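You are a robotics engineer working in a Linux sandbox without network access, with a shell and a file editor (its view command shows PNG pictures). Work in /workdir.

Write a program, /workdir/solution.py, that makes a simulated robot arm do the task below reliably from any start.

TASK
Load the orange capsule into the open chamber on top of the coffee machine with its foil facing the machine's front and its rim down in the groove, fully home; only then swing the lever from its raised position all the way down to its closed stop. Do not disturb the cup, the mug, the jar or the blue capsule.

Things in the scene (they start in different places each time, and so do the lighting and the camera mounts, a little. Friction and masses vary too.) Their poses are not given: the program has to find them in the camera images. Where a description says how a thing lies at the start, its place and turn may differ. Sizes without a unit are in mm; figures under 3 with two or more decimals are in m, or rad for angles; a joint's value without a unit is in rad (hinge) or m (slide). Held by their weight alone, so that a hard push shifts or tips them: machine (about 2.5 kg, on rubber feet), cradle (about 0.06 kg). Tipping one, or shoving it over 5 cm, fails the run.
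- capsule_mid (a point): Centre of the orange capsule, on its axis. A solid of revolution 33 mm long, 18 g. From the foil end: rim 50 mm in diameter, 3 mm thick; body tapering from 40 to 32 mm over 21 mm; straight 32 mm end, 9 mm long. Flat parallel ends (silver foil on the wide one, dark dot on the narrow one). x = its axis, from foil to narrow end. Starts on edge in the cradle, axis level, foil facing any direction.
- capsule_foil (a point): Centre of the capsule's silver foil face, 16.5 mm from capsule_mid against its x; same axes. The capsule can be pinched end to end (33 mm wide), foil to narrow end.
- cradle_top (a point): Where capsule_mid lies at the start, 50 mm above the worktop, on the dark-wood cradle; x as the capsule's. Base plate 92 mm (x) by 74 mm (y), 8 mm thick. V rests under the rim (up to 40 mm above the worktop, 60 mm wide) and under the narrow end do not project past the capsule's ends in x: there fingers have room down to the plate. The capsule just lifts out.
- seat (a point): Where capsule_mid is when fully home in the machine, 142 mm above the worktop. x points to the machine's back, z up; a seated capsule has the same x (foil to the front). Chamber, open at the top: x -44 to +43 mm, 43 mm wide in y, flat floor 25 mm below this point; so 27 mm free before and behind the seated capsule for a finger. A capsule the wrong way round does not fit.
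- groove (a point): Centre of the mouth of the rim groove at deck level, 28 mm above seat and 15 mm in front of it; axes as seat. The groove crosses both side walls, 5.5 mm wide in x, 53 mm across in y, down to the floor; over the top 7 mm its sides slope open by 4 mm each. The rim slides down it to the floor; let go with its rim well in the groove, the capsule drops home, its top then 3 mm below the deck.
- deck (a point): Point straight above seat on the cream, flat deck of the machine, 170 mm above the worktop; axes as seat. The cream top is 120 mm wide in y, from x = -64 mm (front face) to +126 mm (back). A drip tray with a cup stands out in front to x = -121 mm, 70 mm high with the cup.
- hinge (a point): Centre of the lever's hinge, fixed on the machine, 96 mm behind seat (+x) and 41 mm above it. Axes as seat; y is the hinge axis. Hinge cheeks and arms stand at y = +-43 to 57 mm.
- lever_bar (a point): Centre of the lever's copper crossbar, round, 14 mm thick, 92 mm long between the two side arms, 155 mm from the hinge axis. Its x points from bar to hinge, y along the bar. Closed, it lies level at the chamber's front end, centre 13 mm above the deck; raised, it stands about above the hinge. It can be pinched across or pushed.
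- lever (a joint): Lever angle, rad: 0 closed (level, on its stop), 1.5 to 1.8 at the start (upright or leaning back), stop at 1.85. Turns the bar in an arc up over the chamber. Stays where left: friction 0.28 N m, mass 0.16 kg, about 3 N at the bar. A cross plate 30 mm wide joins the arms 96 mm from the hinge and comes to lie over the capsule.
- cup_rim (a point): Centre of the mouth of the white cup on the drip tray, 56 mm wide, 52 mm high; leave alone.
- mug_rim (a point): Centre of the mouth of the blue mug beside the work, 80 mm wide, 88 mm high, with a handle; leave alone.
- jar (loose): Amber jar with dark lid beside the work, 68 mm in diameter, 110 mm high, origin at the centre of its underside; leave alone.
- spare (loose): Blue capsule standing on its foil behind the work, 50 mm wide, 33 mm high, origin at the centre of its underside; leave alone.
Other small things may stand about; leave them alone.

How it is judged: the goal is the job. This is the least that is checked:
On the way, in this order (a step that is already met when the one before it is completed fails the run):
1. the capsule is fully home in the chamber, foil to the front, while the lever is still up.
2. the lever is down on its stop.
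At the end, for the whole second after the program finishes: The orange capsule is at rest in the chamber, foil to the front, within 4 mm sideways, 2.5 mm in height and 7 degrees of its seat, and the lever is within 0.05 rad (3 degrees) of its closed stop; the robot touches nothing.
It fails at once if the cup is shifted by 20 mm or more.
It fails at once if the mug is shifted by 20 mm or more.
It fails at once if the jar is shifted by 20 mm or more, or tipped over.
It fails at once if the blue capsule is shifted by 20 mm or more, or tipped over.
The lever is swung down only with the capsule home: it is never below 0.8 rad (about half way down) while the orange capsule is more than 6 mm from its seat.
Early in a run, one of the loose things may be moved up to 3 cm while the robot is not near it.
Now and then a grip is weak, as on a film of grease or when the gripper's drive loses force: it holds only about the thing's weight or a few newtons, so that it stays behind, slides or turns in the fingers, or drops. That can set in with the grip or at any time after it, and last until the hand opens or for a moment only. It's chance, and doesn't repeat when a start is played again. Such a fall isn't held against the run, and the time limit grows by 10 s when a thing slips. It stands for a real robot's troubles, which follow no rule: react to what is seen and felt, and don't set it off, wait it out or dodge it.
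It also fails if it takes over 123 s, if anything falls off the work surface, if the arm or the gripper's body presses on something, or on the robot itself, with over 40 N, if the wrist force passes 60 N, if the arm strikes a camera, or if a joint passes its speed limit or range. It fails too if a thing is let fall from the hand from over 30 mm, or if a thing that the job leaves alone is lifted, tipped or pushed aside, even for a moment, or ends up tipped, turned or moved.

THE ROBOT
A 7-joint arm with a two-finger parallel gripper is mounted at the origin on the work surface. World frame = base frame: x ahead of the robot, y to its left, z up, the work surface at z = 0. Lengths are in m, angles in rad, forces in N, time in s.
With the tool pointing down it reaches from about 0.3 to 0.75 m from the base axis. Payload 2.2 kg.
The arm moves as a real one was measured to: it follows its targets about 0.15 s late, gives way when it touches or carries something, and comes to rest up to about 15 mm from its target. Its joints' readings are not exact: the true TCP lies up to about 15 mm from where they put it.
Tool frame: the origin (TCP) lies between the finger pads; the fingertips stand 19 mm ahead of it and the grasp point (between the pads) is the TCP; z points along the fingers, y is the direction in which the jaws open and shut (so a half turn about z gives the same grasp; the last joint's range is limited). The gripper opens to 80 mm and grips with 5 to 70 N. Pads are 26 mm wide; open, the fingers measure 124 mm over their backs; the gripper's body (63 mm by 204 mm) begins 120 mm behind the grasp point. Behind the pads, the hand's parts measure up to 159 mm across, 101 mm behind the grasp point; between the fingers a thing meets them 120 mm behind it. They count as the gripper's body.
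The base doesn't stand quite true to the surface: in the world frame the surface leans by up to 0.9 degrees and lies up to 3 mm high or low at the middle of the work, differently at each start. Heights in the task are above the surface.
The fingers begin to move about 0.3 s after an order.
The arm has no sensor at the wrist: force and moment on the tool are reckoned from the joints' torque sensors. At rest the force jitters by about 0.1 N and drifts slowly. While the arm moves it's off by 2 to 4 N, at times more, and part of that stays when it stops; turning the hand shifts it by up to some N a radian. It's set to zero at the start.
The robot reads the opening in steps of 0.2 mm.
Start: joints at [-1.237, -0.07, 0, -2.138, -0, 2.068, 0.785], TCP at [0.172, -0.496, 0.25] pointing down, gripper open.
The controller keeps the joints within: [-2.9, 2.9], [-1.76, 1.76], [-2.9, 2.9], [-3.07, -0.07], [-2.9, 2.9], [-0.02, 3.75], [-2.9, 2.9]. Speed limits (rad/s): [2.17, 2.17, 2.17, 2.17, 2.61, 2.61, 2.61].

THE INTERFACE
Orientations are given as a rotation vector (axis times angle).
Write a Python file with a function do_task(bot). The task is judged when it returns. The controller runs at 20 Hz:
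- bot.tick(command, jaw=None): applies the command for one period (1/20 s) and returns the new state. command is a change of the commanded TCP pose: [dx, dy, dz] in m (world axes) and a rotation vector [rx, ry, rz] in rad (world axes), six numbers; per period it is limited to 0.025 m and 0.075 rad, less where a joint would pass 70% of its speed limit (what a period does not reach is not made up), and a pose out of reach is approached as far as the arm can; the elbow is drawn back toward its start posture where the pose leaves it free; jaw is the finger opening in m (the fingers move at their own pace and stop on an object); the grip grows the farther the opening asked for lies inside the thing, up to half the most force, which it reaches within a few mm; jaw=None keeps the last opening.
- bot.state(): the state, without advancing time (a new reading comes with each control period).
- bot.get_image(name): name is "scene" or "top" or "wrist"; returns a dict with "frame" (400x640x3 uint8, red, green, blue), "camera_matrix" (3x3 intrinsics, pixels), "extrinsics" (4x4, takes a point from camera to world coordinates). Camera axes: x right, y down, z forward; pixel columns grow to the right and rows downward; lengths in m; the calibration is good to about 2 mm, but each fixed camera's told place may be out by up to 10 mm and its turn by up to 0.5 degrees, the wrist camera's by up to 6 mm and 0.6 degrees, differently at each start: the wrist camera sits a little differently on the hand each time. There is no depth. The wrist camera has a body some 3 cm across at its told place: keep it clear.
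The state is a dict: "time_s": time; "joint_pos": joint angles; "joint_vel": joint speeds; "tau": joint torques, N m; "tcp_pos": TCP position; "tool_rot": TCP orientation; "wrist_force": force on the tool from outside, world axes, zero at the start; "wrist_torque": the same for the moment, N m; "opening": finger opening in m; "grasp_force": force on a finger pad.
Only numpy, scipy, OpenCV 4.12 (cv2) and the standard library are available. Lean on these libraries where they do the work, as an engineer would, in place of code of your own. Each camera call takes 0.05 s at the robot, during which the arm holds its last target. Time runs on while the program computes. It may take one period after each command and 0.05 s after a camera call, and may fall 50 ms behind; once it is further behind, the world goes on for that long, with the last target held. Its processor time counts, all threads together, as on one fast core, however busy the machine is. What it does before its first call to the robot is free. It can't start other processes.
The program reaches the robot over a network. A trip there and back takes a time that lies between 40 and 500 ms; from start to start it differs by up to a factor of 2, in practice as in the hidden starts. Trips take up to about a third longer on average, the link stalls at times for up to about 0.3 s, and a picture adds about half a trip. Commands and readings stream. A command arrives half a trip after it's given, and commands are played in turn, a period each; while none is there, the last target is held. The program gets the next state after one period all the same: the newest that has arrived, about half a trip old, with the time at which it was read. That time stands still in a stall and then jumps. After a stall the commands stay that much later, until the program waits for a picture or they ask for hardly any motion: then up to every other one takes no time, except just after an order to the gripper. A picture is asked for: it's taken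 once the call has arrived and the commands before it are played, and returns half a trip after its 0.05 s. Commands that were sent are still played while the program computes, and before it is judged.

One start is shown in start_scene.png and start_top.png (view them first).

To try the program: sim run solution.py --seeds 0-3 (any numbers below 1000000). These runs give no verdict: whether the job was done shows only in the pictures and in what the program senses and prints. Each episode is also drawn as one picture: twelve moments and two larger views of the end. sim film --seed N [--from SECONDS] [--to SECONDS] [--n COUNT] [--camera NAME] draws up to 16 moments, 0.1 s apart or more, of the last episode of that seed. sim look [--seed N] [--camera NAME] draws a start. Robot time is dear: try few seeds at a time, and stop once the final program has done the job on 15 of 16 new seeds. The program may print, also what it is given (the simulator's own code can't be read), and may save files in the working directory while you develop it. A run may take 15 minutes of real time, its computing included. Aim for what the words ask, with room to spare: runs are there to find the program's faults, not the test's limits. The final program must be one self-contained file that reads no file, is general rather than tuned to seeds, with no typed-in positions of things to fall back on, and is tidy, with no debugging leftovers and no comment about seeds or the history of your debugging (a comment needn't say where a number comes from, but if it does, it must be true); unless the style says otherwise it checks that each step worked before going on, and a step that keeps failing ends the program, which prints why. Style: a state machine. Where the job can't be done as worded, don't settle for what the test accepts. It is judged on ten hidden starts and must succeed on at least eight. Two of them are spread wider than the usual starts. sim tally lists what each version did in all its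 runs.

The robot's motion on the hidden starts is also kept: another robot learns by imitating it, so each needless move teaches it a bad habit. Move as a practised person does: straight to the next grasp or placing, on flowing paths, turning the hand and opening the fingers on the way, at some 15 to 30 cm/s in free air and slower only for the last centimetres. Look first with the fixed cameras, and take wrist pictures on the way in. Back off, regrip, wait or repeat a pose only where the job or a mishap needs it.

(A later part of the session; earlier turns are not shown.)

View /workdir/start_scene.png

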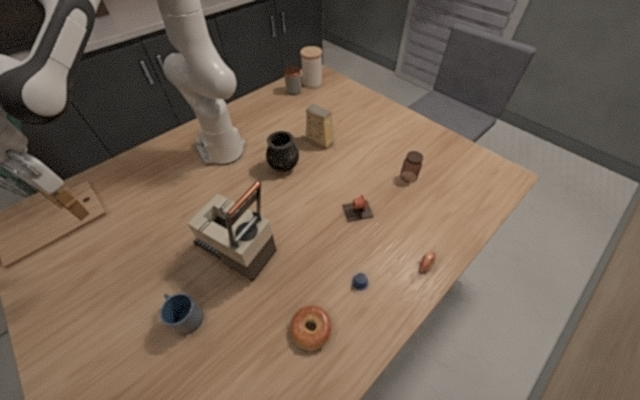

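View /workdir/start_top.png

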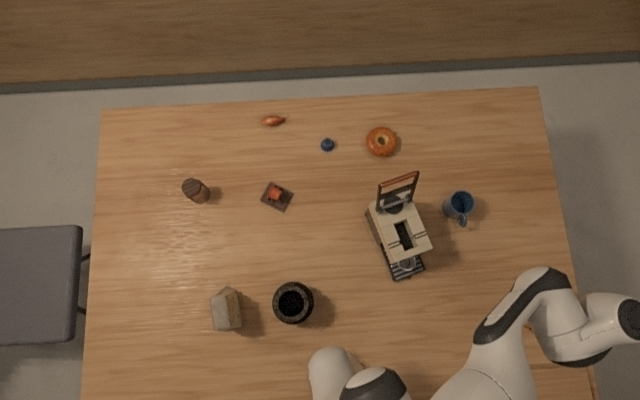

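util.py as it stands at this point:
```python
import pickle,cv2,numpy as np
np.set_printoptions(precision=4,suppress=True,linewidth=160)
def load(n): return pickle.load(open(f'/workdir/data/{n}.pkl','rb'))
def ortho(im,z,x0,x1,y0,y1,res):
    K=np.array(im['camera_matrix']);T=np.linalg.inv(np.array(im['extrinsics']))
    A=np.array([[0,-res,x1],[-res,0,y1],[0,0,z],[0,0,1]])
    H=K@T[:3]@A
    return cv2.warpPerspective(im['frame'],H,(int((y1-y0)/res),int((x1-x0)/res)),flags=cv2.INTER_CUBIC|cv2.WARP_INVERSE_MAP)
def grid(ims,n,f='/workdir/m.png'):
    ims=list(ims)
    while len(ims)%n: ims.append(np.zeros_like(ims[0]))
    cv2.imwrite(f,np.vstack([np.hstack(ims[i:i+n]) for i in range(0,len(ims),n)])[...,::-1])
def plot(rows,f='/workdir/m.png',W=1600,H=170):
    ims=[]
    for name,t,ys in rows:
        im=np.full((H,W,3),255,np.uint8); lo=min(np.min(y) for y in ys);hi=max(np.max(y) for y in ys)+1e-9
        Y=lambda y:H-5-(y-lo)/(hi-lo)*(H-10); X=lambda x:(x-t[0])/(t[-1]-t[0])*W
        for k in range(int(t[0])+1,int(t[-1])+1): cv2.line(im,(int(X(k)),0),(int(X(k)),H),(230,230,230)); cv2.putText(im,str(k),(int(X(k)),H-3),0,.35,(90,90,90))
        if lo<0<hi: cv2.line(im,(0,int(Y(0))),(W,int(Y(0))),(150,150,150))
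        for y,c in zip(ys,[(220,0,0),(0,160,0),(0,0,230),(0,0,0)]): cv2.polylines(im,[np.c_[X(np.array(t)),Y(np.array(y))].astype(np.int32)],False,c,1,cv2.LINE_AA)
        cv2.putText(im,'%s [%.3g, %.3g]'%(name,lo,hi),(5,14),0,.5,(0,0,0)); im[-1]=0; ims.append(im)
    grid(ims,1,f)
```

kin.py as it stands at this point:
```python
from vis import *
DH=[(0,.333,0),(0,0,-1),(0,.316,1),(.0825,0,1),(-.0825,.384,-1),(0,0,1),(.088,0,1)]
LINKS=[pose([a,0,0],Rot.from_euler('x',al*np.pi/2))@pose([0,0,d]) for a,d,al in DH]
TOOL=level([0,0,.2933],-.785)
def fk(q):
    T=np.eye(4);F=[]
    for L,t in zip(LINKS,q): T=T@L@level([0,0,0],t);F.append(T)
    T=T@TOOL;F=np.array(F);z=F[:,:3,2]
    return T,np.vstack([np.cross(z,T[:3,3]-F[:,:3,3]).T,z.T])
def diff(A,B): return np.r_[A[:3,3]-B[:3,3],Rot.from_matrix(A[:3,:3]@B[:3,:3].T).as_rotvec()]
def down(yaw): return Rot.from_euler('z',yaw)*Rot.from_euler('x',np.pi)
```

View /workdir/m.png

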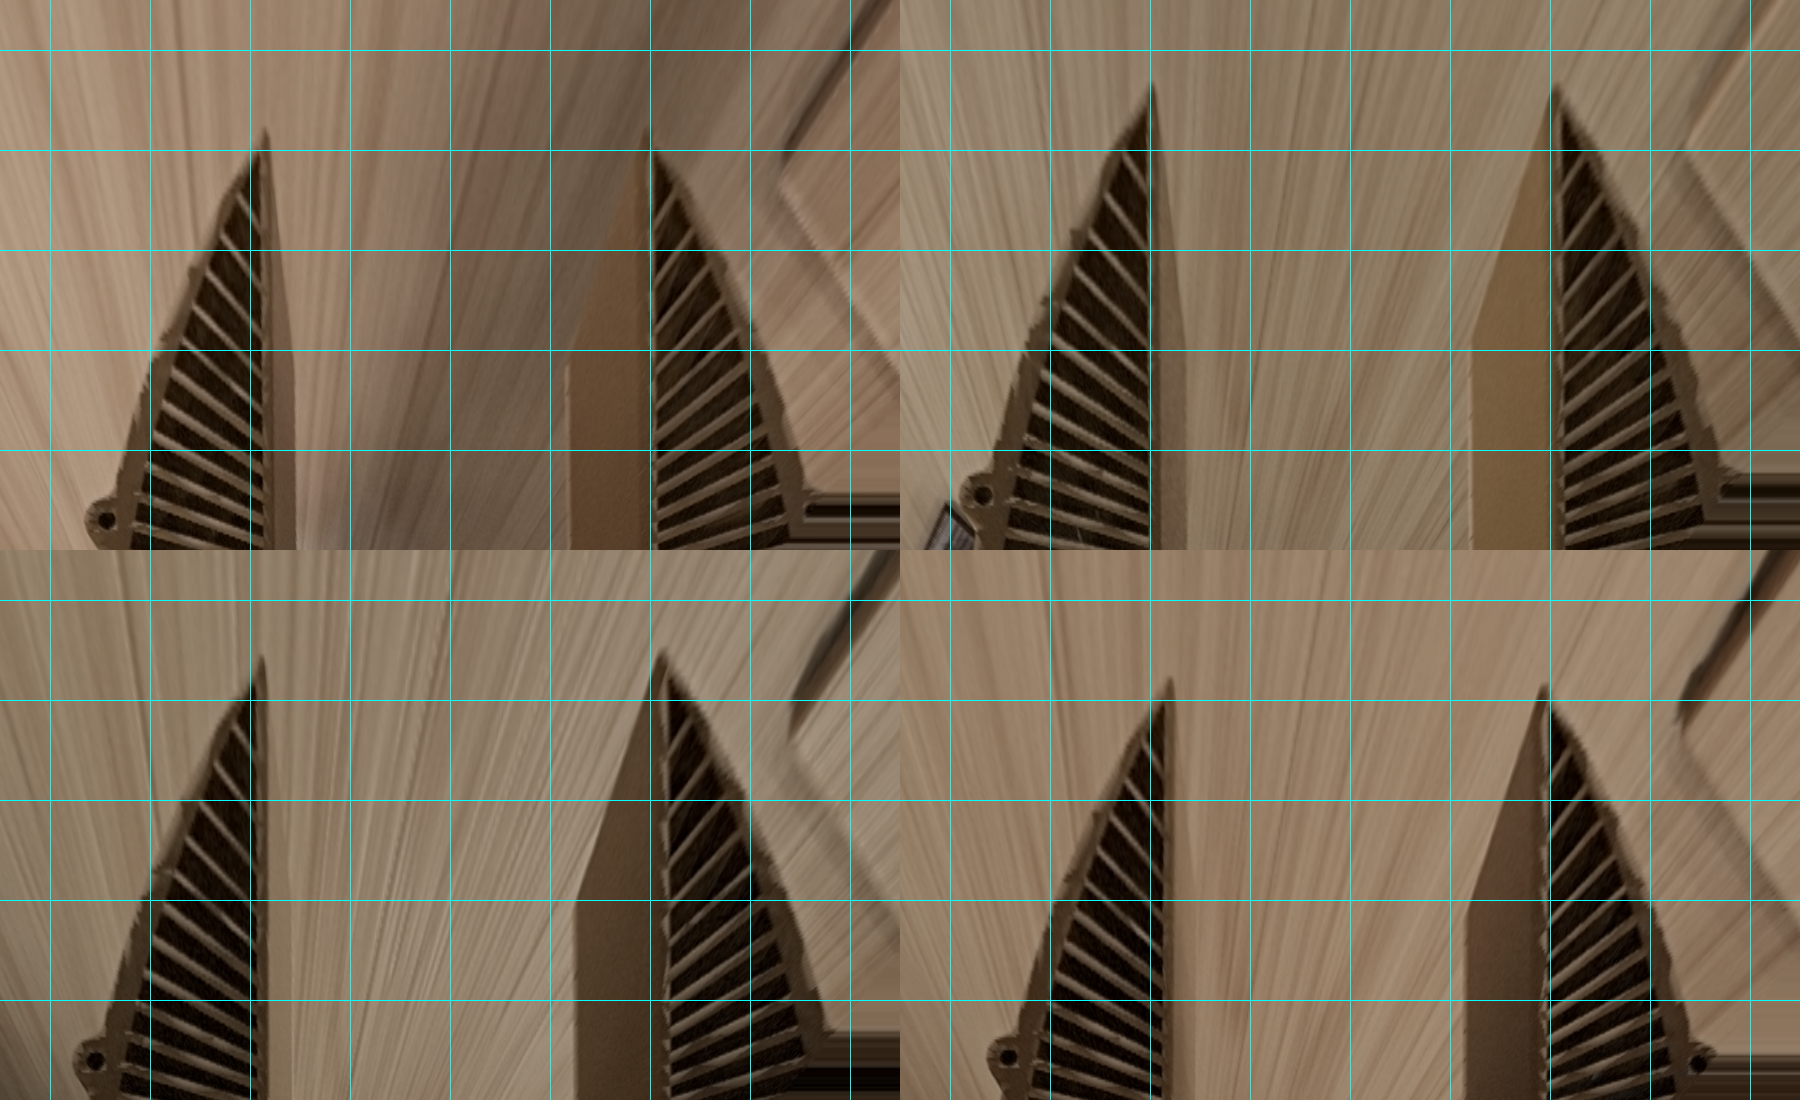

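```bash
cd /workdir; cat > t3.py <<'E'
from util import *; from kin import *
def prep(im,st):
    v=View(im); v.T=np.linalg.inv(pose(st['tcp_pos'],Rot.from_rotvec(st['tool_rot'])))@v.T; v.T0=v.T.copy(); v.w=st['opening']
    g=np.log(v.grey+10); v.G={s:cv2.GaussianBlur(g,(0,0),s)-(cv2.GaussianBlur(g,(0,0),5) if s<2 else 0) for s in (6,3,1.5,.8)}; return v
vs=[prep(load(f's{s}')['wrist'],load(f's{s}')['state']) for s in range(24)]
print(vs[0].T0)
def pts(t,z,w,side,pl): return np.stack([pl[0]+pl[1]*(19-z),side*(w*500+t),z],-1)*MM
def look(v,x,t,z,s,pl):
    v.T=v.T0@pose(x[:3]*MM,Rot.from_rotvec(x[3:]*.002))
    o=np.array([sample(v.G[s],v.project(pts(t,z,v.w,k,pl))) for k in(-1,1)]); return o
def look2(v,x,t,z,s,pl):
    v.T=v.T0@pose(x[:3]*MM,Rot.from_rotvec(x[3:]*.002))
    o=np.array([ndimage.map_coordinates(v.G[s],v.project(pts(t,z,v.w,k,pl)).T[::-1],order=1,mode='nearest',output=float) for k in(-1,1)]); o-=o.mean(1,keepdims=True); return o/o.std(1,keepdims=True)
t,z=np.meshgrid(np.arange(-3,34,.7),np.arange(22,-68,-.7))
X=np.zeros((24,6)); pl=np.array([9.3,.031])
for s,mg in ((6,4),(6,4),(3,3),(3,3),(1.5,0),(1.5,0),(.8,0),(.8,0),(.8,0)):
    m=(t>1.5-mg)&(t<(15-z)*.32+mg); a,b=t[m],z[m]
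    ref=np.mean([look2(v,x,a,b,s,pl) for v,x in zip(vs,X)],0)
    if s<2: ref[:]=ref.mean(0)
    cs=[]
    for i,v in enumerate(vs):
        r=min((least_squares(lambda x:np.r_[(look2(v,x,a,b,s,pl)-ref).ravel(),x*np.r_[[.1]*3,[1]*3]],X[i]+[0,k,0,0,0,0]) for k in ((0,-2.5,2.5) if s==1.5 else (0,))),key=lambda r:r.cost); X[i]=r.x; cs.append(r.cost/m.sum())
    mu=X.mean(0)
    if s<2: mu[0]=0
    X-=mu; print(s,np.round(cs,2))
print(X.round(1),X.mean(0),X.std(0))
log,pics,M,C=load('p1'); ws=[prep(im,st) for n,im,st,k in pics if n=='wrist'][:6]
for w in ws: r=least_squares(lambda x:np.r_[(look2(w,x,a,b,.8,pl)-ref).ravel(),(x-X[1])*np.r_[[.1]*3,[30]*3]],X[1]); print(w.w,r.x-X[1],r.cost/m.sum())
t,z=np.meshgrid(np.arange(-5,40,.1),np.arange(25,-75,-.1))
im=np.mean([look(v,x,t,z,.8,pl) for v,x in zip(vs,X)],0); pickle.dump((im,X),open('data/fing.pkl','wb'))
cv2.imwrite('m.png',np.clip(np.hstack([*im,im.mean(0)])*200+128,0,255))
E
python3 t3.py
```

View /workdir/m.png

```text
[[-0.0001 -0.9668 -0.2556  0.075 ]
 [ 1.      0.     -0.0004 -0.0179]
 [ 0.0004 -0.2556  0.9668 -0.1675]
 [ 0.      0.      0.      1.    ]]
6 [0.06 0.04 0.05 0.05 0.04 0.04 0.05 0.05 0.11 0.03 0.05 0.05 0.2  0.04 0.06 0.06 0.16 0.05 0.05 0.15 0.06 0.04 0.05 0.11]
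6 [0.03 0.03 0.02 0.02 0.03 0.01 0.02 0.02 0.09 0.02 0.02 0.02 0.27 0.02 0.04 0.07 0.21 0.02 0.02 0.2  0.04 0.02 0.02 0.09]
3 [0.18 0.15 0.14 0.15 0.11 0.12 0.14 0.19 0.33 0.15 0.14 0.15 0.48 0.16 0.24 0.29 0.66 0.17 0.18 0.47 0.2  0.15 0.14 0.31]
3 [0.09 0.08 0.1  0.11 0.07 0.06 0.06 0.14 0.31 0.08 0.07 0.07 0.55 0.07 0.19 0.21 0.6  0.08 0.08 0.53 0.13 0.09 0.1  0.25]
1.5 [0.36 0.33 0.36 0.38 0.31 0.34 0.36 0.37 0.4  0.33 0.33 0.36 1.05 0.32 0.43 0.4  0.41 0.34 0.35 0.89 0.37 0.36 0.35 0.43]
1.5 [0.17 0.13 0.19 0.15 0.11 0.15 0.16 0.18 0.22 0.15 0.13 0.15 1.34 0.13 0.19 0.23 0.25 0.15 0.15 0.8  0.21 0.17 0.16 0.25]
0.8 [0.2  0.16 0.3  0.18 0.15 0.19 0.19 0.2  0.26 0.17 0.16 0.18 1.41 0.16 0.26 0.32 0.34 0.18 0.18 0.96 0.22 0.21 0.2  0.3 ]
0.8 [0.11 0.09 0.28 0.1  0.08 0.11 0.1  0.11 0.15 0.1  0.08 0.1  1.51 0.09 0.18 0.24 0.28 0.1  0.09 1.1  0.12 0.12 0.12 0.2 ]
0.8 [0.19 0.15 0.3  0.17 0.14 0.18 0.18 0.2  0.25 0.17 0.16 0.18 1.37 0.16 0.26 0.31 0.34 0.17 0.17 0.98 0.21 0.2  0.19 0.3 ]
[[ -3.1  -2.6   0.7   1.3   1.1   2.6]
 [  3.2  -1.4   0.5   1.4   0.6   2.3]
 [ -0.2  -3.7  -0.7  -9.1   6.9   6.5]
 [ -1.2   0.7   2.3   1.    0.    0.6]
 [ -0.9   3.3  -3.9   0.1  -0.1   2.6]
 [ -2.5   5.2  -1.2  -1.5  -0.9  -2.9]
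 [ -2.6  -0.2   4.2   1.8  -0.1   2.4]
 [  1.2   0.9   1.4   2.2  -1.2   2. ]
 [  1.3  -0.1   1.3   3.8  -1.8  -2.8]
 [ -2.9  -0.    2.1  -1.2  -1.5   0. ]
 [  2.9  -1.6  -3.6   0.9   0.9   2.3]
 [ -2.3  -2.9  -2.9   1.   -2.1  -2.3]
 [ -1.3   4.9 -16.9  -4.9   1.8  -1.8]
 [ -3.6  -0.5   3.   -1.5  -1.5  -1.2]
 [ -1.8  -1.1   2.3   1.7   1.4  -1.1]
 [  3.9   2.2   5.1   5.2   3.9  -1.1]
 [  0.4  -1.8   3.1   6.   -1.7  -0.2]
 [  0.2   3.3   4.9   0.6  -1.5  -3.2]
 [ -1.9  -3.3   3.2   1.5  -0.6  -1.8]
 [  1.1  -2.5 -11.8 -17.2   2.2  -4.4]
 [ -0.9   1.2   2.2   3.3  -0.8   1.7]
 [ -0.4   2.2   2.4   0.1  -2.2  -0.1]
 [ -0.9  -1.   -2.   -0.5  -1.7   2.3]
 [ -1.3  -1.1   4.4   4.   -1.   -2.2]] [-0.5752  0.     -0.      0.     -0.     -0.    ] [1.9816 2.4303 5.0698 4.7078 2.091  2.506 ]
0.0804 [ 0.4277 -0.452  -0.1954  0.0052  0.0013  0.0013] 0.28798953916996395
0.060099 [ 0.4061 -0.4968 -0.5152 -0.0046  0.0019  0.0016] 0.31391547318418844
0.032964 [ 0.7604  0.0487  1.196  -0.001  -0.0003 -0.0072] 0.33679025475474056
0.000402 [ 0.8945  0.2287  2.1198  0.0009 -0.0003  0.0052] 0.39477873386636464
0.032964 [ 0.3171 -0.7041 -0.4551 -0.0069  0.0004 -0.0008] 0.34909104741552177
0.032964 [ 0.2641 -0.4252 -0.5042 -0.0087  0.0012  0.001 ] 0.3331833627690026
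[ WARN:0@33.016] global loadsave.cpp:1063 imwrite_ Unsupported depth image for selected encoder is fallbacked to CV_8U.
```

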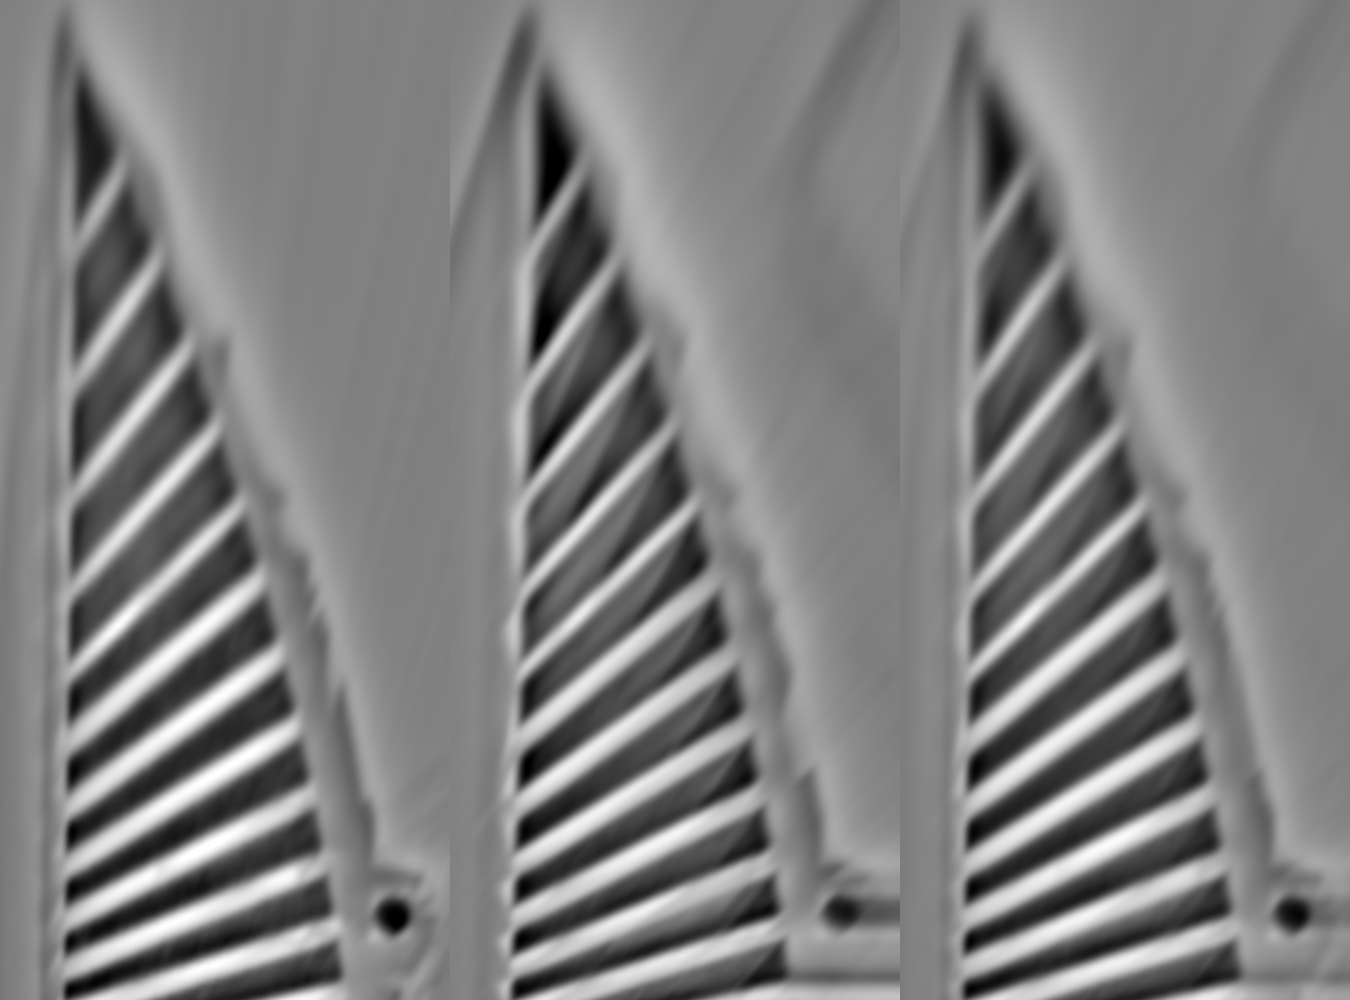

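```bash
cd /workdir; sed -i '/^t,z=np.meshgrid(np.arange(-3/,$d' t3.py; cp t3.py t3b.py; cat >> t3b.py <<'E'
log,pics,M,C=load('p1'); ws=[prep(im,st) for n,im,st,k in pics if n=='wrist'][:4]
t,z=np.meshgrid(np.arange(-3,34,.5),np.arange(10,-60,-.5)); m=(t>1.5)&(t<(15-z)*.3); a,b=t[m],z[m]
def f(p):
    x=np.r_[p[0],-1.7,0,0,0,p[1]]; o=np.array([look2(w,x,a,b,.8,p[2:]) for w in ws]); return (o-o.mean((0,1))).ravel()
r=least_squares(f,[3.6,2.3,9.3,.031],x_scale=[1,1,1,.01],loss='soft_l1');print(r.x,r.cost/len(r.fun)); p=r.x
x=np.r_[p[0],-1.7,0,0,0,p[1]]
t,z=np.meshgrid(np.arange(-20,35,.125),np.arange(30,-75,-.125)); ims=[]
for w in ws[:3]+[vs[1]]:
    w.G[0]=w.rgb; o=look(w,x,t,z,0,p[2:]).astype(np.uint8); o[:,::80,::4]=255; o[:,::4,::80]=255; ims+=list(o)
grid(ims,4)
E
python3 t3b.py
```

View /workdir/m.png

```text
[[-0.0001 -0.9668 -0.2556  0.075 ]
 [ 1.      0.     -0.0004 -0.0179]
 [ 0.0004 -0.2556  0.9668 -0.1675]
 [ 0.      0.      0.      1.    ]]
[ 3.7097  3.0146 10.6364  0.0075] 0.06819233507039782
```

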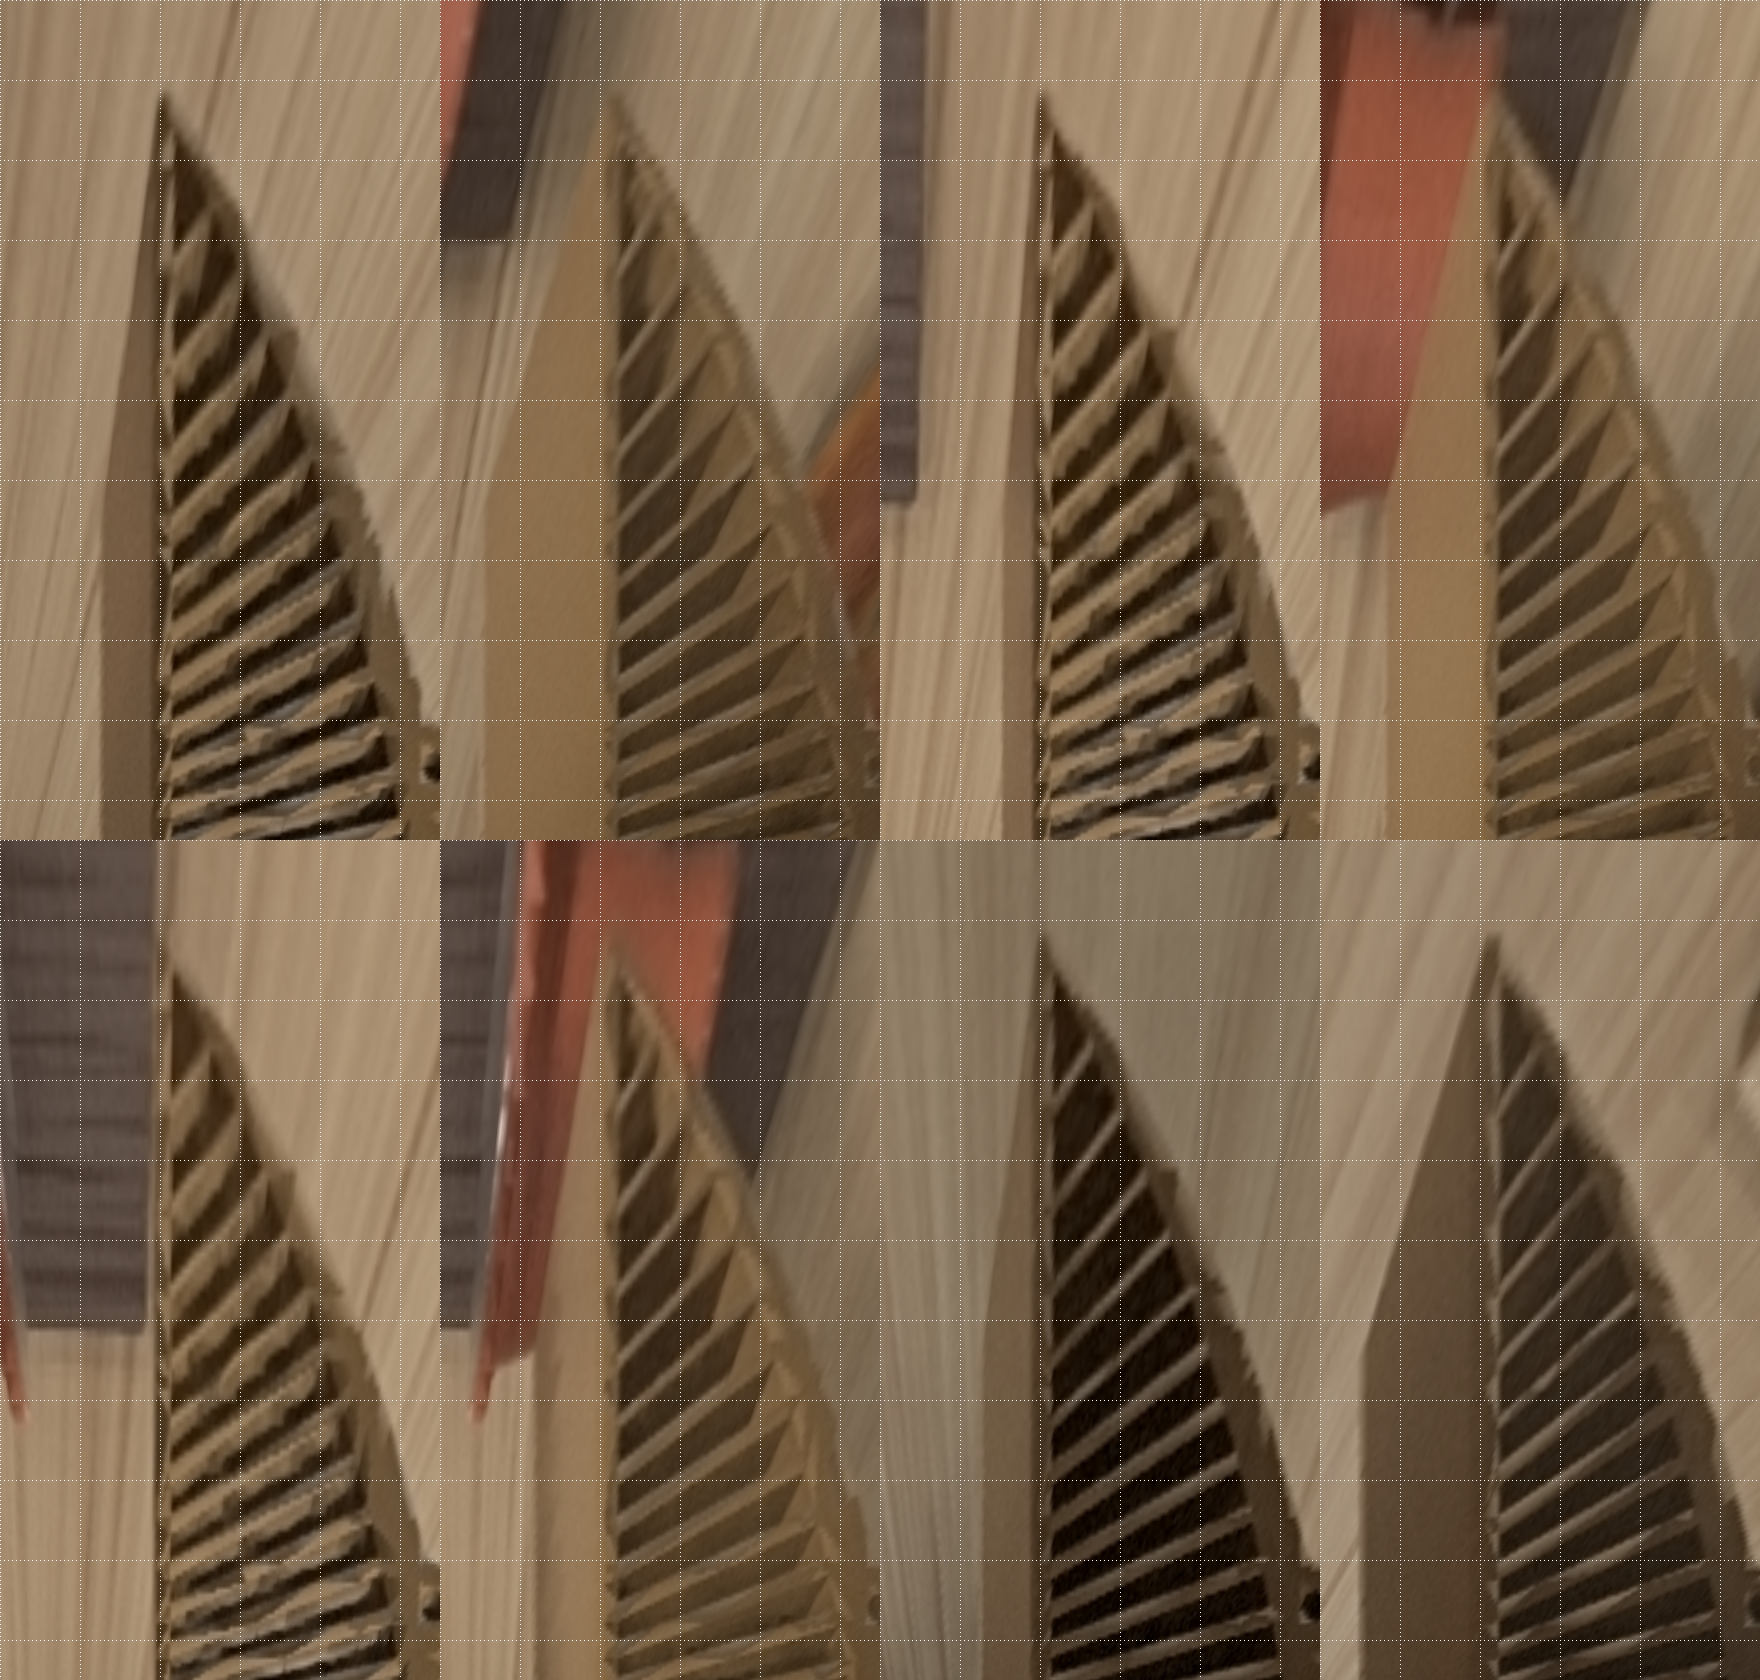

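```bash
cd /workdir; cp t3.py t3c.py; cat >> t3c.py <<'E'
im,X=load('fing'); im=im[0]
R=[((80,240),(122,170)),((80,372),(158,258)),((80,488),(190,348)),((76,588),(217,428)),((76,668),(240,505)),((76,732),(260,583)),((76,797),(280,655)),((72,860),(296,728)),((72,915),(312,795)),((70,968),(322,868))]
v=vs[1]; out=[]
Told=v.T0@pose(X[1][:3]*MM,Rot.from_rotvec(X[1][3:]*.002))
Tnew=pose([.0016,0,0])@v.T0@pose(np.array([3.6,-1.7,0])*MM,Rot.from_rotvec([0,0,.0056]))
for a,b in R:
    s=np.linspace(0,1,30)
    _,i,j=max((ndimage.map_coordinates(im,[a[1]+i+(b[1]+j-a[1]-i)*s,a[0]+(b[0]-a[0])*s],order=1).sum(),i,j) for i in range(-12,13) for j in range(-12,13))
    t=np.array([a[0],b[0]])/10-5; z=25-np.array([a[1]+i,b[1]+j])/10; e=[]
    for k in (-1,1):
        d=apply(np.linalg.inv(Told),pts(t,z,v.w,k,[9.3,.031]))@Tnew[:3,:3].T
        P=(Tnew[:3,3]+d*((.0125-Tnew[0,3])/d[:,:1]))*1e3; e.append(np.c_[abs(P[:,1])-v.w*500,P[:,2]].ravel())
    out.append(tuple(np.mean(e,0).round(1).tolist()))
print(out); open('ribs.py','w').write('RIBS=np.array(%r)*MM\n'%out)
E
python3 t3c.py
cat > fine_body.py <<'E'
def tcp_pose(st): return pose(st['tcp_pos'],Rot.from_rotvec(st['tool_rot']))
def nudge(x): return pose(x[:3],Rot.from_rotvec(x[3:]))
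def calibrate(v,told,opening):
    s=np.linspace(0,1,8)[:,None,None]
    ribs=RIBS[:,:2]*(1-s)+RIBS[:,2:]*s
    gaps=(ribs[:,1:]+ribs[:,:-1])/2
    wall=gaps[0]*[0,1]+[0.0009,0]; back=gaps[-1]+[0.003,0]
    bright=np.vstack([*ribs,wall,wall,back]); dark=np.vstack([*gaps,gaps[0],gaps[-1],[(0.003,z) for z in np.arange(.003,.01,.001)]])
    tz=np.vstack([bright,dark])
    P=np.vstack([np.c_[np.full(len(tz),0.0125),k*(opening/2+tz[:,0]),tz[:,1]] for k in(-1,1)])
    t=np.tile(np.arange(len(tz))<len(bright),2).astype(float); t-=t.mean(); t/=np.linalg.norm(t)
    g=np.log(v.grey+10); g=cv2.GaussianBlur(g,(0,0),1)-cv2.GaussianBlur(g,(0,0),6)
    Pc=apply(np.linalg.inv(told),P); mid=Pc.mean(0)
    def best(x,counts,steps):
        X=x+np.stack(np.meshgrid(*[np.arange(-n,n+1)*h for n,h in zip(counts,steps)]),-1).reshape(-1,4)
        X32=X.astype(np.float32)
        c=Pc.astype(np.float32)+X32[:,None,:3]+X32[:,3,None,None]*np.cross([0,0,1],Pc-mid).astype(np.float32)
        val=sample(g,c[...,:2]/c[...,2:]*np.float32(v.K[0,0])+v.K[:2,2].astype(np.float32)); val-=val.mean(1,keepdims=True)
        sc=val@t/np.linalg.norm(val,axis=1); return X[sc.argmax()],sc.max()
    x,sc=best(np.zeros(4),(8,13,2,0),(.001,.0006,.003,0))
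    for k in (1,1,.5,.5,.25): x,sc=best(x,(2,2,2,1),np.array((.0003,.0003,.001,.005))*k)
    fix=pose(x[:3]+mid)@level([0,0,0],x[3])@pose(-mid)
    return np.linalg.inv(fix),sc
E
(echo "from kin import *"; cat ribs.py fine_body.py) > fine.py
cat > t4.py <<'E'
from util import *; from fine import *; import time
o=[]
for s in range(24):
    d=load(f's{s}'); v=View(d['wrist']); told=np.linalg.inv(tcp_pose(d['state']))@v.T; t=time.process_time()
    F,sc=calibrate(v,told,d['state']['opening']); e=diff(told@F,told)*1e3; o.append(e); print(s,e.round(1),round(sc,2),round(time.process_time()-t,3))
print(np.mean(o,0),np.std(o,0))
E
python3 t4.py
```

```text
[[-0.0001 -0.9668 -0.2556  0.075 ]
 [ 1.      0.     -0.0004 -0.0179]
 [ 0.0004 -0.2556  0.9668 -0.1675]
 [ 0.      0.      0.      1.    ]]
[(2.3, -2.3, 6.2, 3.9), (2.5, -14.4, 10.0, -4.3), (2.8, -24.7, 13.4, -11.9), (2.6, -33.9, 16.3, -19.4), (2.8, -41.5, 18.8, -26.6), (2.9, -47.9, 21.0, -33.4), (3.1, -54.2, 23.2, -40.3), (2.8, -60.2, 25.1, -47.1), (2.9, -65.3, 26.9, -53.6), (2.9, -70.1, 28.2, -60.2)]
0 [ 4.  -2.6  2.1 -1.3 -0.   4.8] 0.91 0.104
1 [ 3.2  3.3  1.4 -1.6 -0.   6. ] 0.88 0.188
2 [ 5.1 -2.2 -0.2  1.3  0.  -4.8] 0.9 0.178
3 [ 0.5 -1.1  2.7 -0.3 -0.   1.2] 0.9 0.189
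4 [-0.6 -1.  -4.3 -1.3 -0.   4.8] 0.89 0.177
5 [-3.5 -2.8 -2.2  1.3  0.  -4.8] 0.9 0.191
6 [ 1.2 -2.8  4.7 -1.3 -0.   4.8] 0.9 0.19
7 [ 1.   0.7  1.6 -1.  -0.   3.6] 0.91 0.188
8 [ 2.5  0.4  1.4  1.3  0.  -4.8] 0.88 0.19
9 [ 0.7 -3.5  2.5  0.   0.   0. ] 0.9 0.191
10 [ 4.5  2.9 -2.7 -1.6 -0.   6. ] 0.91 0.194
11 [ 5.5 -3.3 -1.7  1.   0.  -3.6] 0.92 0.205
12 [-0.9 -0.5  4.1  0.   0.   0. ] 0.91 0.191
13 [ 0.7 -4.2  3.8  0.6  0.  -2.4] 0.9 0.189
14 [ 3.7 -2.   1.2 -0.6 -0.   2.4] 0.86 0.192
15 [ 0.1  4.8  4.2 -0.3 -0.   1.2] 0.87 0.192
16 [ 4.3 -0.3  3.7  0.3  0.  -1.2] 0.88 0.191
17 [-2.6 -0.3  4.5  1.6  0.  -6. ] 0.92 0.187
18 [ 4.5 -2.2  4.5  1.   0.  -3.6] 0.91 0.174
19 [ 2.6  1.8 -0.3  1.3  0.  -4.8] 0.85 0.173
20 [ 0.7 -1.4  2.5 -1.  -0.   3.6] 0.88 0.16
21 [-1.1 -1.2  2.3  0.   0.   0. ] 0.92 0.175
22 [ 2.9 -1.6 -1.3 -1.3 -0.   4.8] 0.9 0.186
23 [ 2.3 -1.6  5.3  1.3  0.  -4.8] 0.86 0.189
[ 1.7199 -0.8651  1.6612 -0.0266 -0.      0.1007] [2.3856 2.2059 2.5805 1.0635 0.0016 4.0219]
```

```bash
cd /workdir; cat >> fine_body.py <<'E'
def hull_mask(v,solids,grow=3):
    m=np.zeros(v.grey.shape,np.uint8)
    for P in solids:
        cv2.fillConvexPoly(m,cv2.convexHull(v.project(P.reshape(-1,3)).round().astype(np.int32)),1)
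    return cv2.dilate(m,np.ones((2*grow+1,)*2))
def fingers(T,w):
    return [apply(T,[(x,k*(w/2+t),z) for x in(-.013,.013) for t,z in((0,.019),(.0015,.019),(.011,0),(.027,-.035),(.04,-.075),(.045,-.11),(0,-.11))]) for k in(-1,1)]
def wrist_view(im,st,F,told):
    v=View(im); v.tcp=v.T@np.linalg.inv(told); v.T=v.T@F
    v.free=1-hull_mask(v,fingers(v.tcp,st['opening'])).astype(np.float32)
    f=cv2.GaussianBlur(v.rgb,(0,0),.7); lum=np.percentile(v.grey[::8,::8],70)
    v.layers=np.dstack([cv2.GaussianBlur(v.grey,(0,0),.7)/lum/.25,(f[...,1]-f[...,0])/lum/.2])
    return v
def outline(v,P,gap=3):
    P=P.reshape(-1,3); uv=v.project(P).astype(np.float32)
    i=cv2.convexHull(uv,returnPoints=False)[:,0]; hull=uv[i]; i=np.r_[i,i[0]]
    d=np.diff(uv[i],axis=0); L=np.linalg.norm(d,axis=1); S=np.r_[0,np.cumsum(L)]
    s=np.arange(gap/2,S[-1],gap); k=np.searchsorted(S,s)-1; w=((s-S[k])/L[k])[:,None]
    return P[i[k]]*(1-w)+P[i[k+1]]*w, d[k,::-1]*[1,-1]/L[k,None], hull
def capsule_edges(v,T,plate=False):
    parts=[RINGS[0:2],RINGS[2:4],RINGS[3:5]]+([PLATE] if plate else [])
    o=[outline(v,apply(T,P)) for P in parts]; out=[]; inv=np.linalg.inv(T)
    for i,(P,n,_) in enumerate(o):
        uv=v.project(P)+2*n; P=apply(inv,P)
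        keep=np.array([all(cv2.pointPolygonTest(o[j][2],tuple(p),True)<(-4 if i==3 else -1) for j in range(3) if j!=i) for p in uv])
        if i==0 and apply(inv,v.T[:3,3])[0]<-.0165: keep&=P[:,0]>-.0164
        out.append((P[keep],n[keep],np.full(keep.sum(),int(i<3))))
    return [np.concatenate(c) for c in zip(*out)]
DISC=[96,32,30]
def deck_edges(v,T):
    side=np.sign(apply(np.linalg.inv(T),v.T[:3,3])[1]); P=[];N=[]
    def line(a,b,n):
        p=np.linspace(a,b,int(np.hypot(*np.subtract(a,b))/2)+1); P.append(np.c_[p,np.full(len(p),28)]); N.append(np.tile([*n,0],(len(p),1)))
    line((-42,21.5),(-24,21.5),(0,1)); line((-6,21.5),(32,21.5),(0,1))
    line((-44,5),(-44,19),(-1,0))
    for k in (1,-1):
        line((-21.75,24*k),(-21.75,57*k),(-1,0)); line((-8.25,24*k),(-8.25,57*k),(1,0))
    for x in (-20.5,-20,-10,-9.5): line((x,60),(x,60),(0,1))
    if DISC:
        a=np.radians(np.arange(110,251,4)); n=np.c_[np.cos(a),np.sin(a),0*a]; P.append(n*DISC[1]+[DISC[0],0,DISC[2]]); N.append(n)
    else:
        line((-64,30),(-64,55),(1,0)); line((43,-5),(43,19),(1,0))
    P=np.vstack(P)*MM*[1,side,1]; N=np.vstack(N)*MM*[1,side,1]
    uv=v.project(apply(T,P)); t=v.project(apply(T,P+np.cross(N,[0,0,1])))-uv
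    n=t[:,::-1]*[1,-1]; n*=np.sign(np.sum(n*(v.project(apply(T,P+N))-uv),1))[:,None]/np.linalg.norm(n,axis=1)[:,None]
    return P,n,np.zeros(len(P),int)
def layer_at(v,uv,layer):
    s=sample(v.layers,uv); return np.where(layer,s[...,1],s[...,0])
def search_edges(v,T,edges,span,step=.003):
    P,n,layer=[a[::2] for a in edges(v,T)]; g=np.arange(-span,span+1e-6,step)
    o=np.stack(np.meshgrid(g,g,[0]),-1).reshape(-1,3)
    uv=v.project(apply(T,P)+o[:,None])
    s=((layer_at(v,uv+3.5*n,layer)-layer_at(v,uv-3.5*n,layer)).clip(-1,1)*sample(v.free,uv)).mean(1)
    return pose(o[s.argmax()])@T
def fit_edges(v,T0,edges,sigma,reaches=(7,4,2.5)):
    x=np.zeros(6); sigma=np.array(sigma)
    def moved(x):
        T=T0.copy(); T[:3,3]+=x[:3]*sigma[:3]; T[:3,:3]=cv2.Rodrigues(x[3:]*sigma[3:])[0]@T0[:3,:3]; return T
    for reach in reaches:
        T=moved(x); P,n,layer=edges(v,T); uv=v.project(apply(T,P))
        seen=(sample(v.free,uv)>.99)&(uv>3).all(1)&(uv<[636,396]).all(1)
        P,n,layer,uv=P[seen],n[seen],layer[seen],uv[seen]
        s=np.arange(-reach,reach+.01,.25); at=uv+s[:,None,None]*n
        g=ndimage.gaussian_filter1d(layer_at(v,at+n,layer)-layer_at(v,at-n,layer),2,axis=0,mode='nearest')
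        k=(g*(1-.3*(s[:,None]/reach)**2)).argmax(0); ok=(g.max(0)>.25)&(k>0)&(k<len(s)-1)
        goal=(uv+s[k,None]*n)[ok]; P,n=P[ok],n[ok]; w=np.ones(len(P))
        err=lambda x:np.sum((v.project(apply(moved(x),P))-goal)*n,1)
        for _ in range(5):
            e=err(x); J=np.array([(err(x+d)-e)/1e-3 for d in np.eye(6)*1e-3]).T
            dx=-np.linalg.solve(J.T*w@J+np.eye(6),J.T*w@e+x); x+=dx; w=1/(1+((e+J@dx)/(reach/4))**2)
    return moved(x),np.sum(abs(err(x))<1.2)/len(ok)
E
(echo "from kin import *"; cat ribs.py fine_body.py) > fine.py
cat >> util.py <<'E'
def overlay(v,T,edges,k=4,w=200,h=150,off=(0,0,0)):
    P,n,l=edges(v,T); uv=v.project(P@T[:3,:3].T+T[:3,3]); c=np.round(v.project(T[:3,3]+T[:3,:3]@off))
    im=cv2.resize(cv2.getRectSubPix(v.rgb,(w+1,h+1),tuple(c)),None,fx=k,fy=k,interpolation=cv2.INTER_CUBIC).clip(0,255).astype(np.uint8)
    for p,m in zip((uv-c+[w/2+.5,h/2+.5])*k,n): cv2.line(im,tuple(p.astype(int)),tuple((p+m*k).astype(int)),(0,255,0))
    return im
E
cat > t5.py <<'E'
from util import *; from fine import *; import fine,time
d=load('s1'); v=View(d['wrist']); told=np.linalg.inv(tcp_pose(d['state']))@v.T; F,_=calibrate(v,told,.0804)
log,pics,M,C=load('p1'); ws=[wrist_view(im,st,F,told) for n,im,st,k in pics if n=='wrist']
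ims=[]; ce=lambda v,T:capsule_edges(v,T,True)
for v in ws[:3]:
  for k in (0,np.pi):
    t=time.time();T=search_edges(v,C@level([0,0,0],k),ce,.05); T,q=fit_edges(v,T,ce,[.02,.02,.01,.015,.015,.2]); print(diff(T,C)*1e3,q,time.time()-t)
    T2,q=fit_edges(v,T,capsule_edges,[.02,.02,.001,.02,.02,.2]); print('    ',diff(T2,T)*1e3,q)
    if k==0 and len(ims)<2: ims.append(overlay(v,T,ce))
fine.DISC=None
for v in ws[4:]:
    T=search_edges(v,M,deck_edges,.05); T,q=fit_edges(v,T,deck_edges,[.02,.02,.01,.015,.015,.2]); print(diff(T,M)*1e3,q)
    if len(ims)<4:
        x,y=np.meshgrid(-70+np.arange(804)*.25,75-np.arange(604)*.25); im=sample(v.rgb,v.project(apply(T,np.stack([x,y,0*x+28],-1)*MM))).astype(np.uint8); im[20::40,::4]=255; im[::4,::40]=255; ims.append(im)
grid(ims,2)
E
OMP_NUM_THREADS=1 python3 t5.py
```

View /workdir/m.png

```text
[ 19.6006 -25.3897   4.5815 -14.6869  -1.1622  18.4551] 0.9731543624161074 0.01528787612915039
     [-0.0391  0.0435 -0.3608  3.091   5.5885 -5.5627] 1.0
[   18.7493   -25.6897     4.4276    30.952    -17.3227 -3119.0719] 0.7005988023952096 0.014509439468383789
     [  1.1696   0.7098  -0.2798  -4.4246 -32.8822  63.8545] 0.5238095238095238
[ 18.9962 -22.9652   4.3092 -19.7618  -8.6208  18.5513] 0.9621212121212122 0.014939546585083008
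     [ -0.3019  -0.0082  -0.2038  -0.1679   1.5976 -14.8679] 0.8484848484848485
[   20.5812   -23.9816     5.0503   -35.722     12.3466 -3127.4289] 0.7581699346405228 0.014748334884643555
     [  1.6503   2.3525  -0.0027  -0.1983  -1.6337 -44.0437] 0.4339622641509434
[ 19.244  -23.2145   4.5705 -12.8676  -4.7385  19.3747] 0.9661016949152542 0.014418601989746094
     [ 0.0125  0.1244  0.0568  0.202   0.6314 -7.726 ] 0.9032258064516129
[   20.1301   -24.0075     4.4174   -14.2434     5.8214 -3121.9896] 0.7299270072992701 0.015112161636352539
     [ -0.167   -0.3998  -0.3047  -6.3354 -34.3791  70.5197] 0.4897959183673469
[ 16.9234 -18.6508   8.9746  -3.3691   4.0423  10.6742] 0.9509803921568627
[ 15.8018 -17.257    9.6792  -2.4853   7.8522   7.3052] 0.9642857142857143
[ 15.8848 -17.1399   9.768   -5.0478   4.6617   5.5545] 0.8928571428571429
[ 15.7604 -17.1838   9.9246  -4.3269   6.6554   5.8547] 0.9166666666666666
[ 15.9126 -16.7605  10.2619  -4.36     1.6862   2.3511] 1.0
[ 15.7128 -17.0718  10.1061  -3.1268   8.3576   6.161 ] 0.9642857142857143
[ 16.574  -17.5433   9.1754  -4.2909   4.9421  10.9429] 0.9578947368421052
[ 16.7604 -17.4425   8.6821  -3.2864   5.3269  14.0366] 0.9347826086956522
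```

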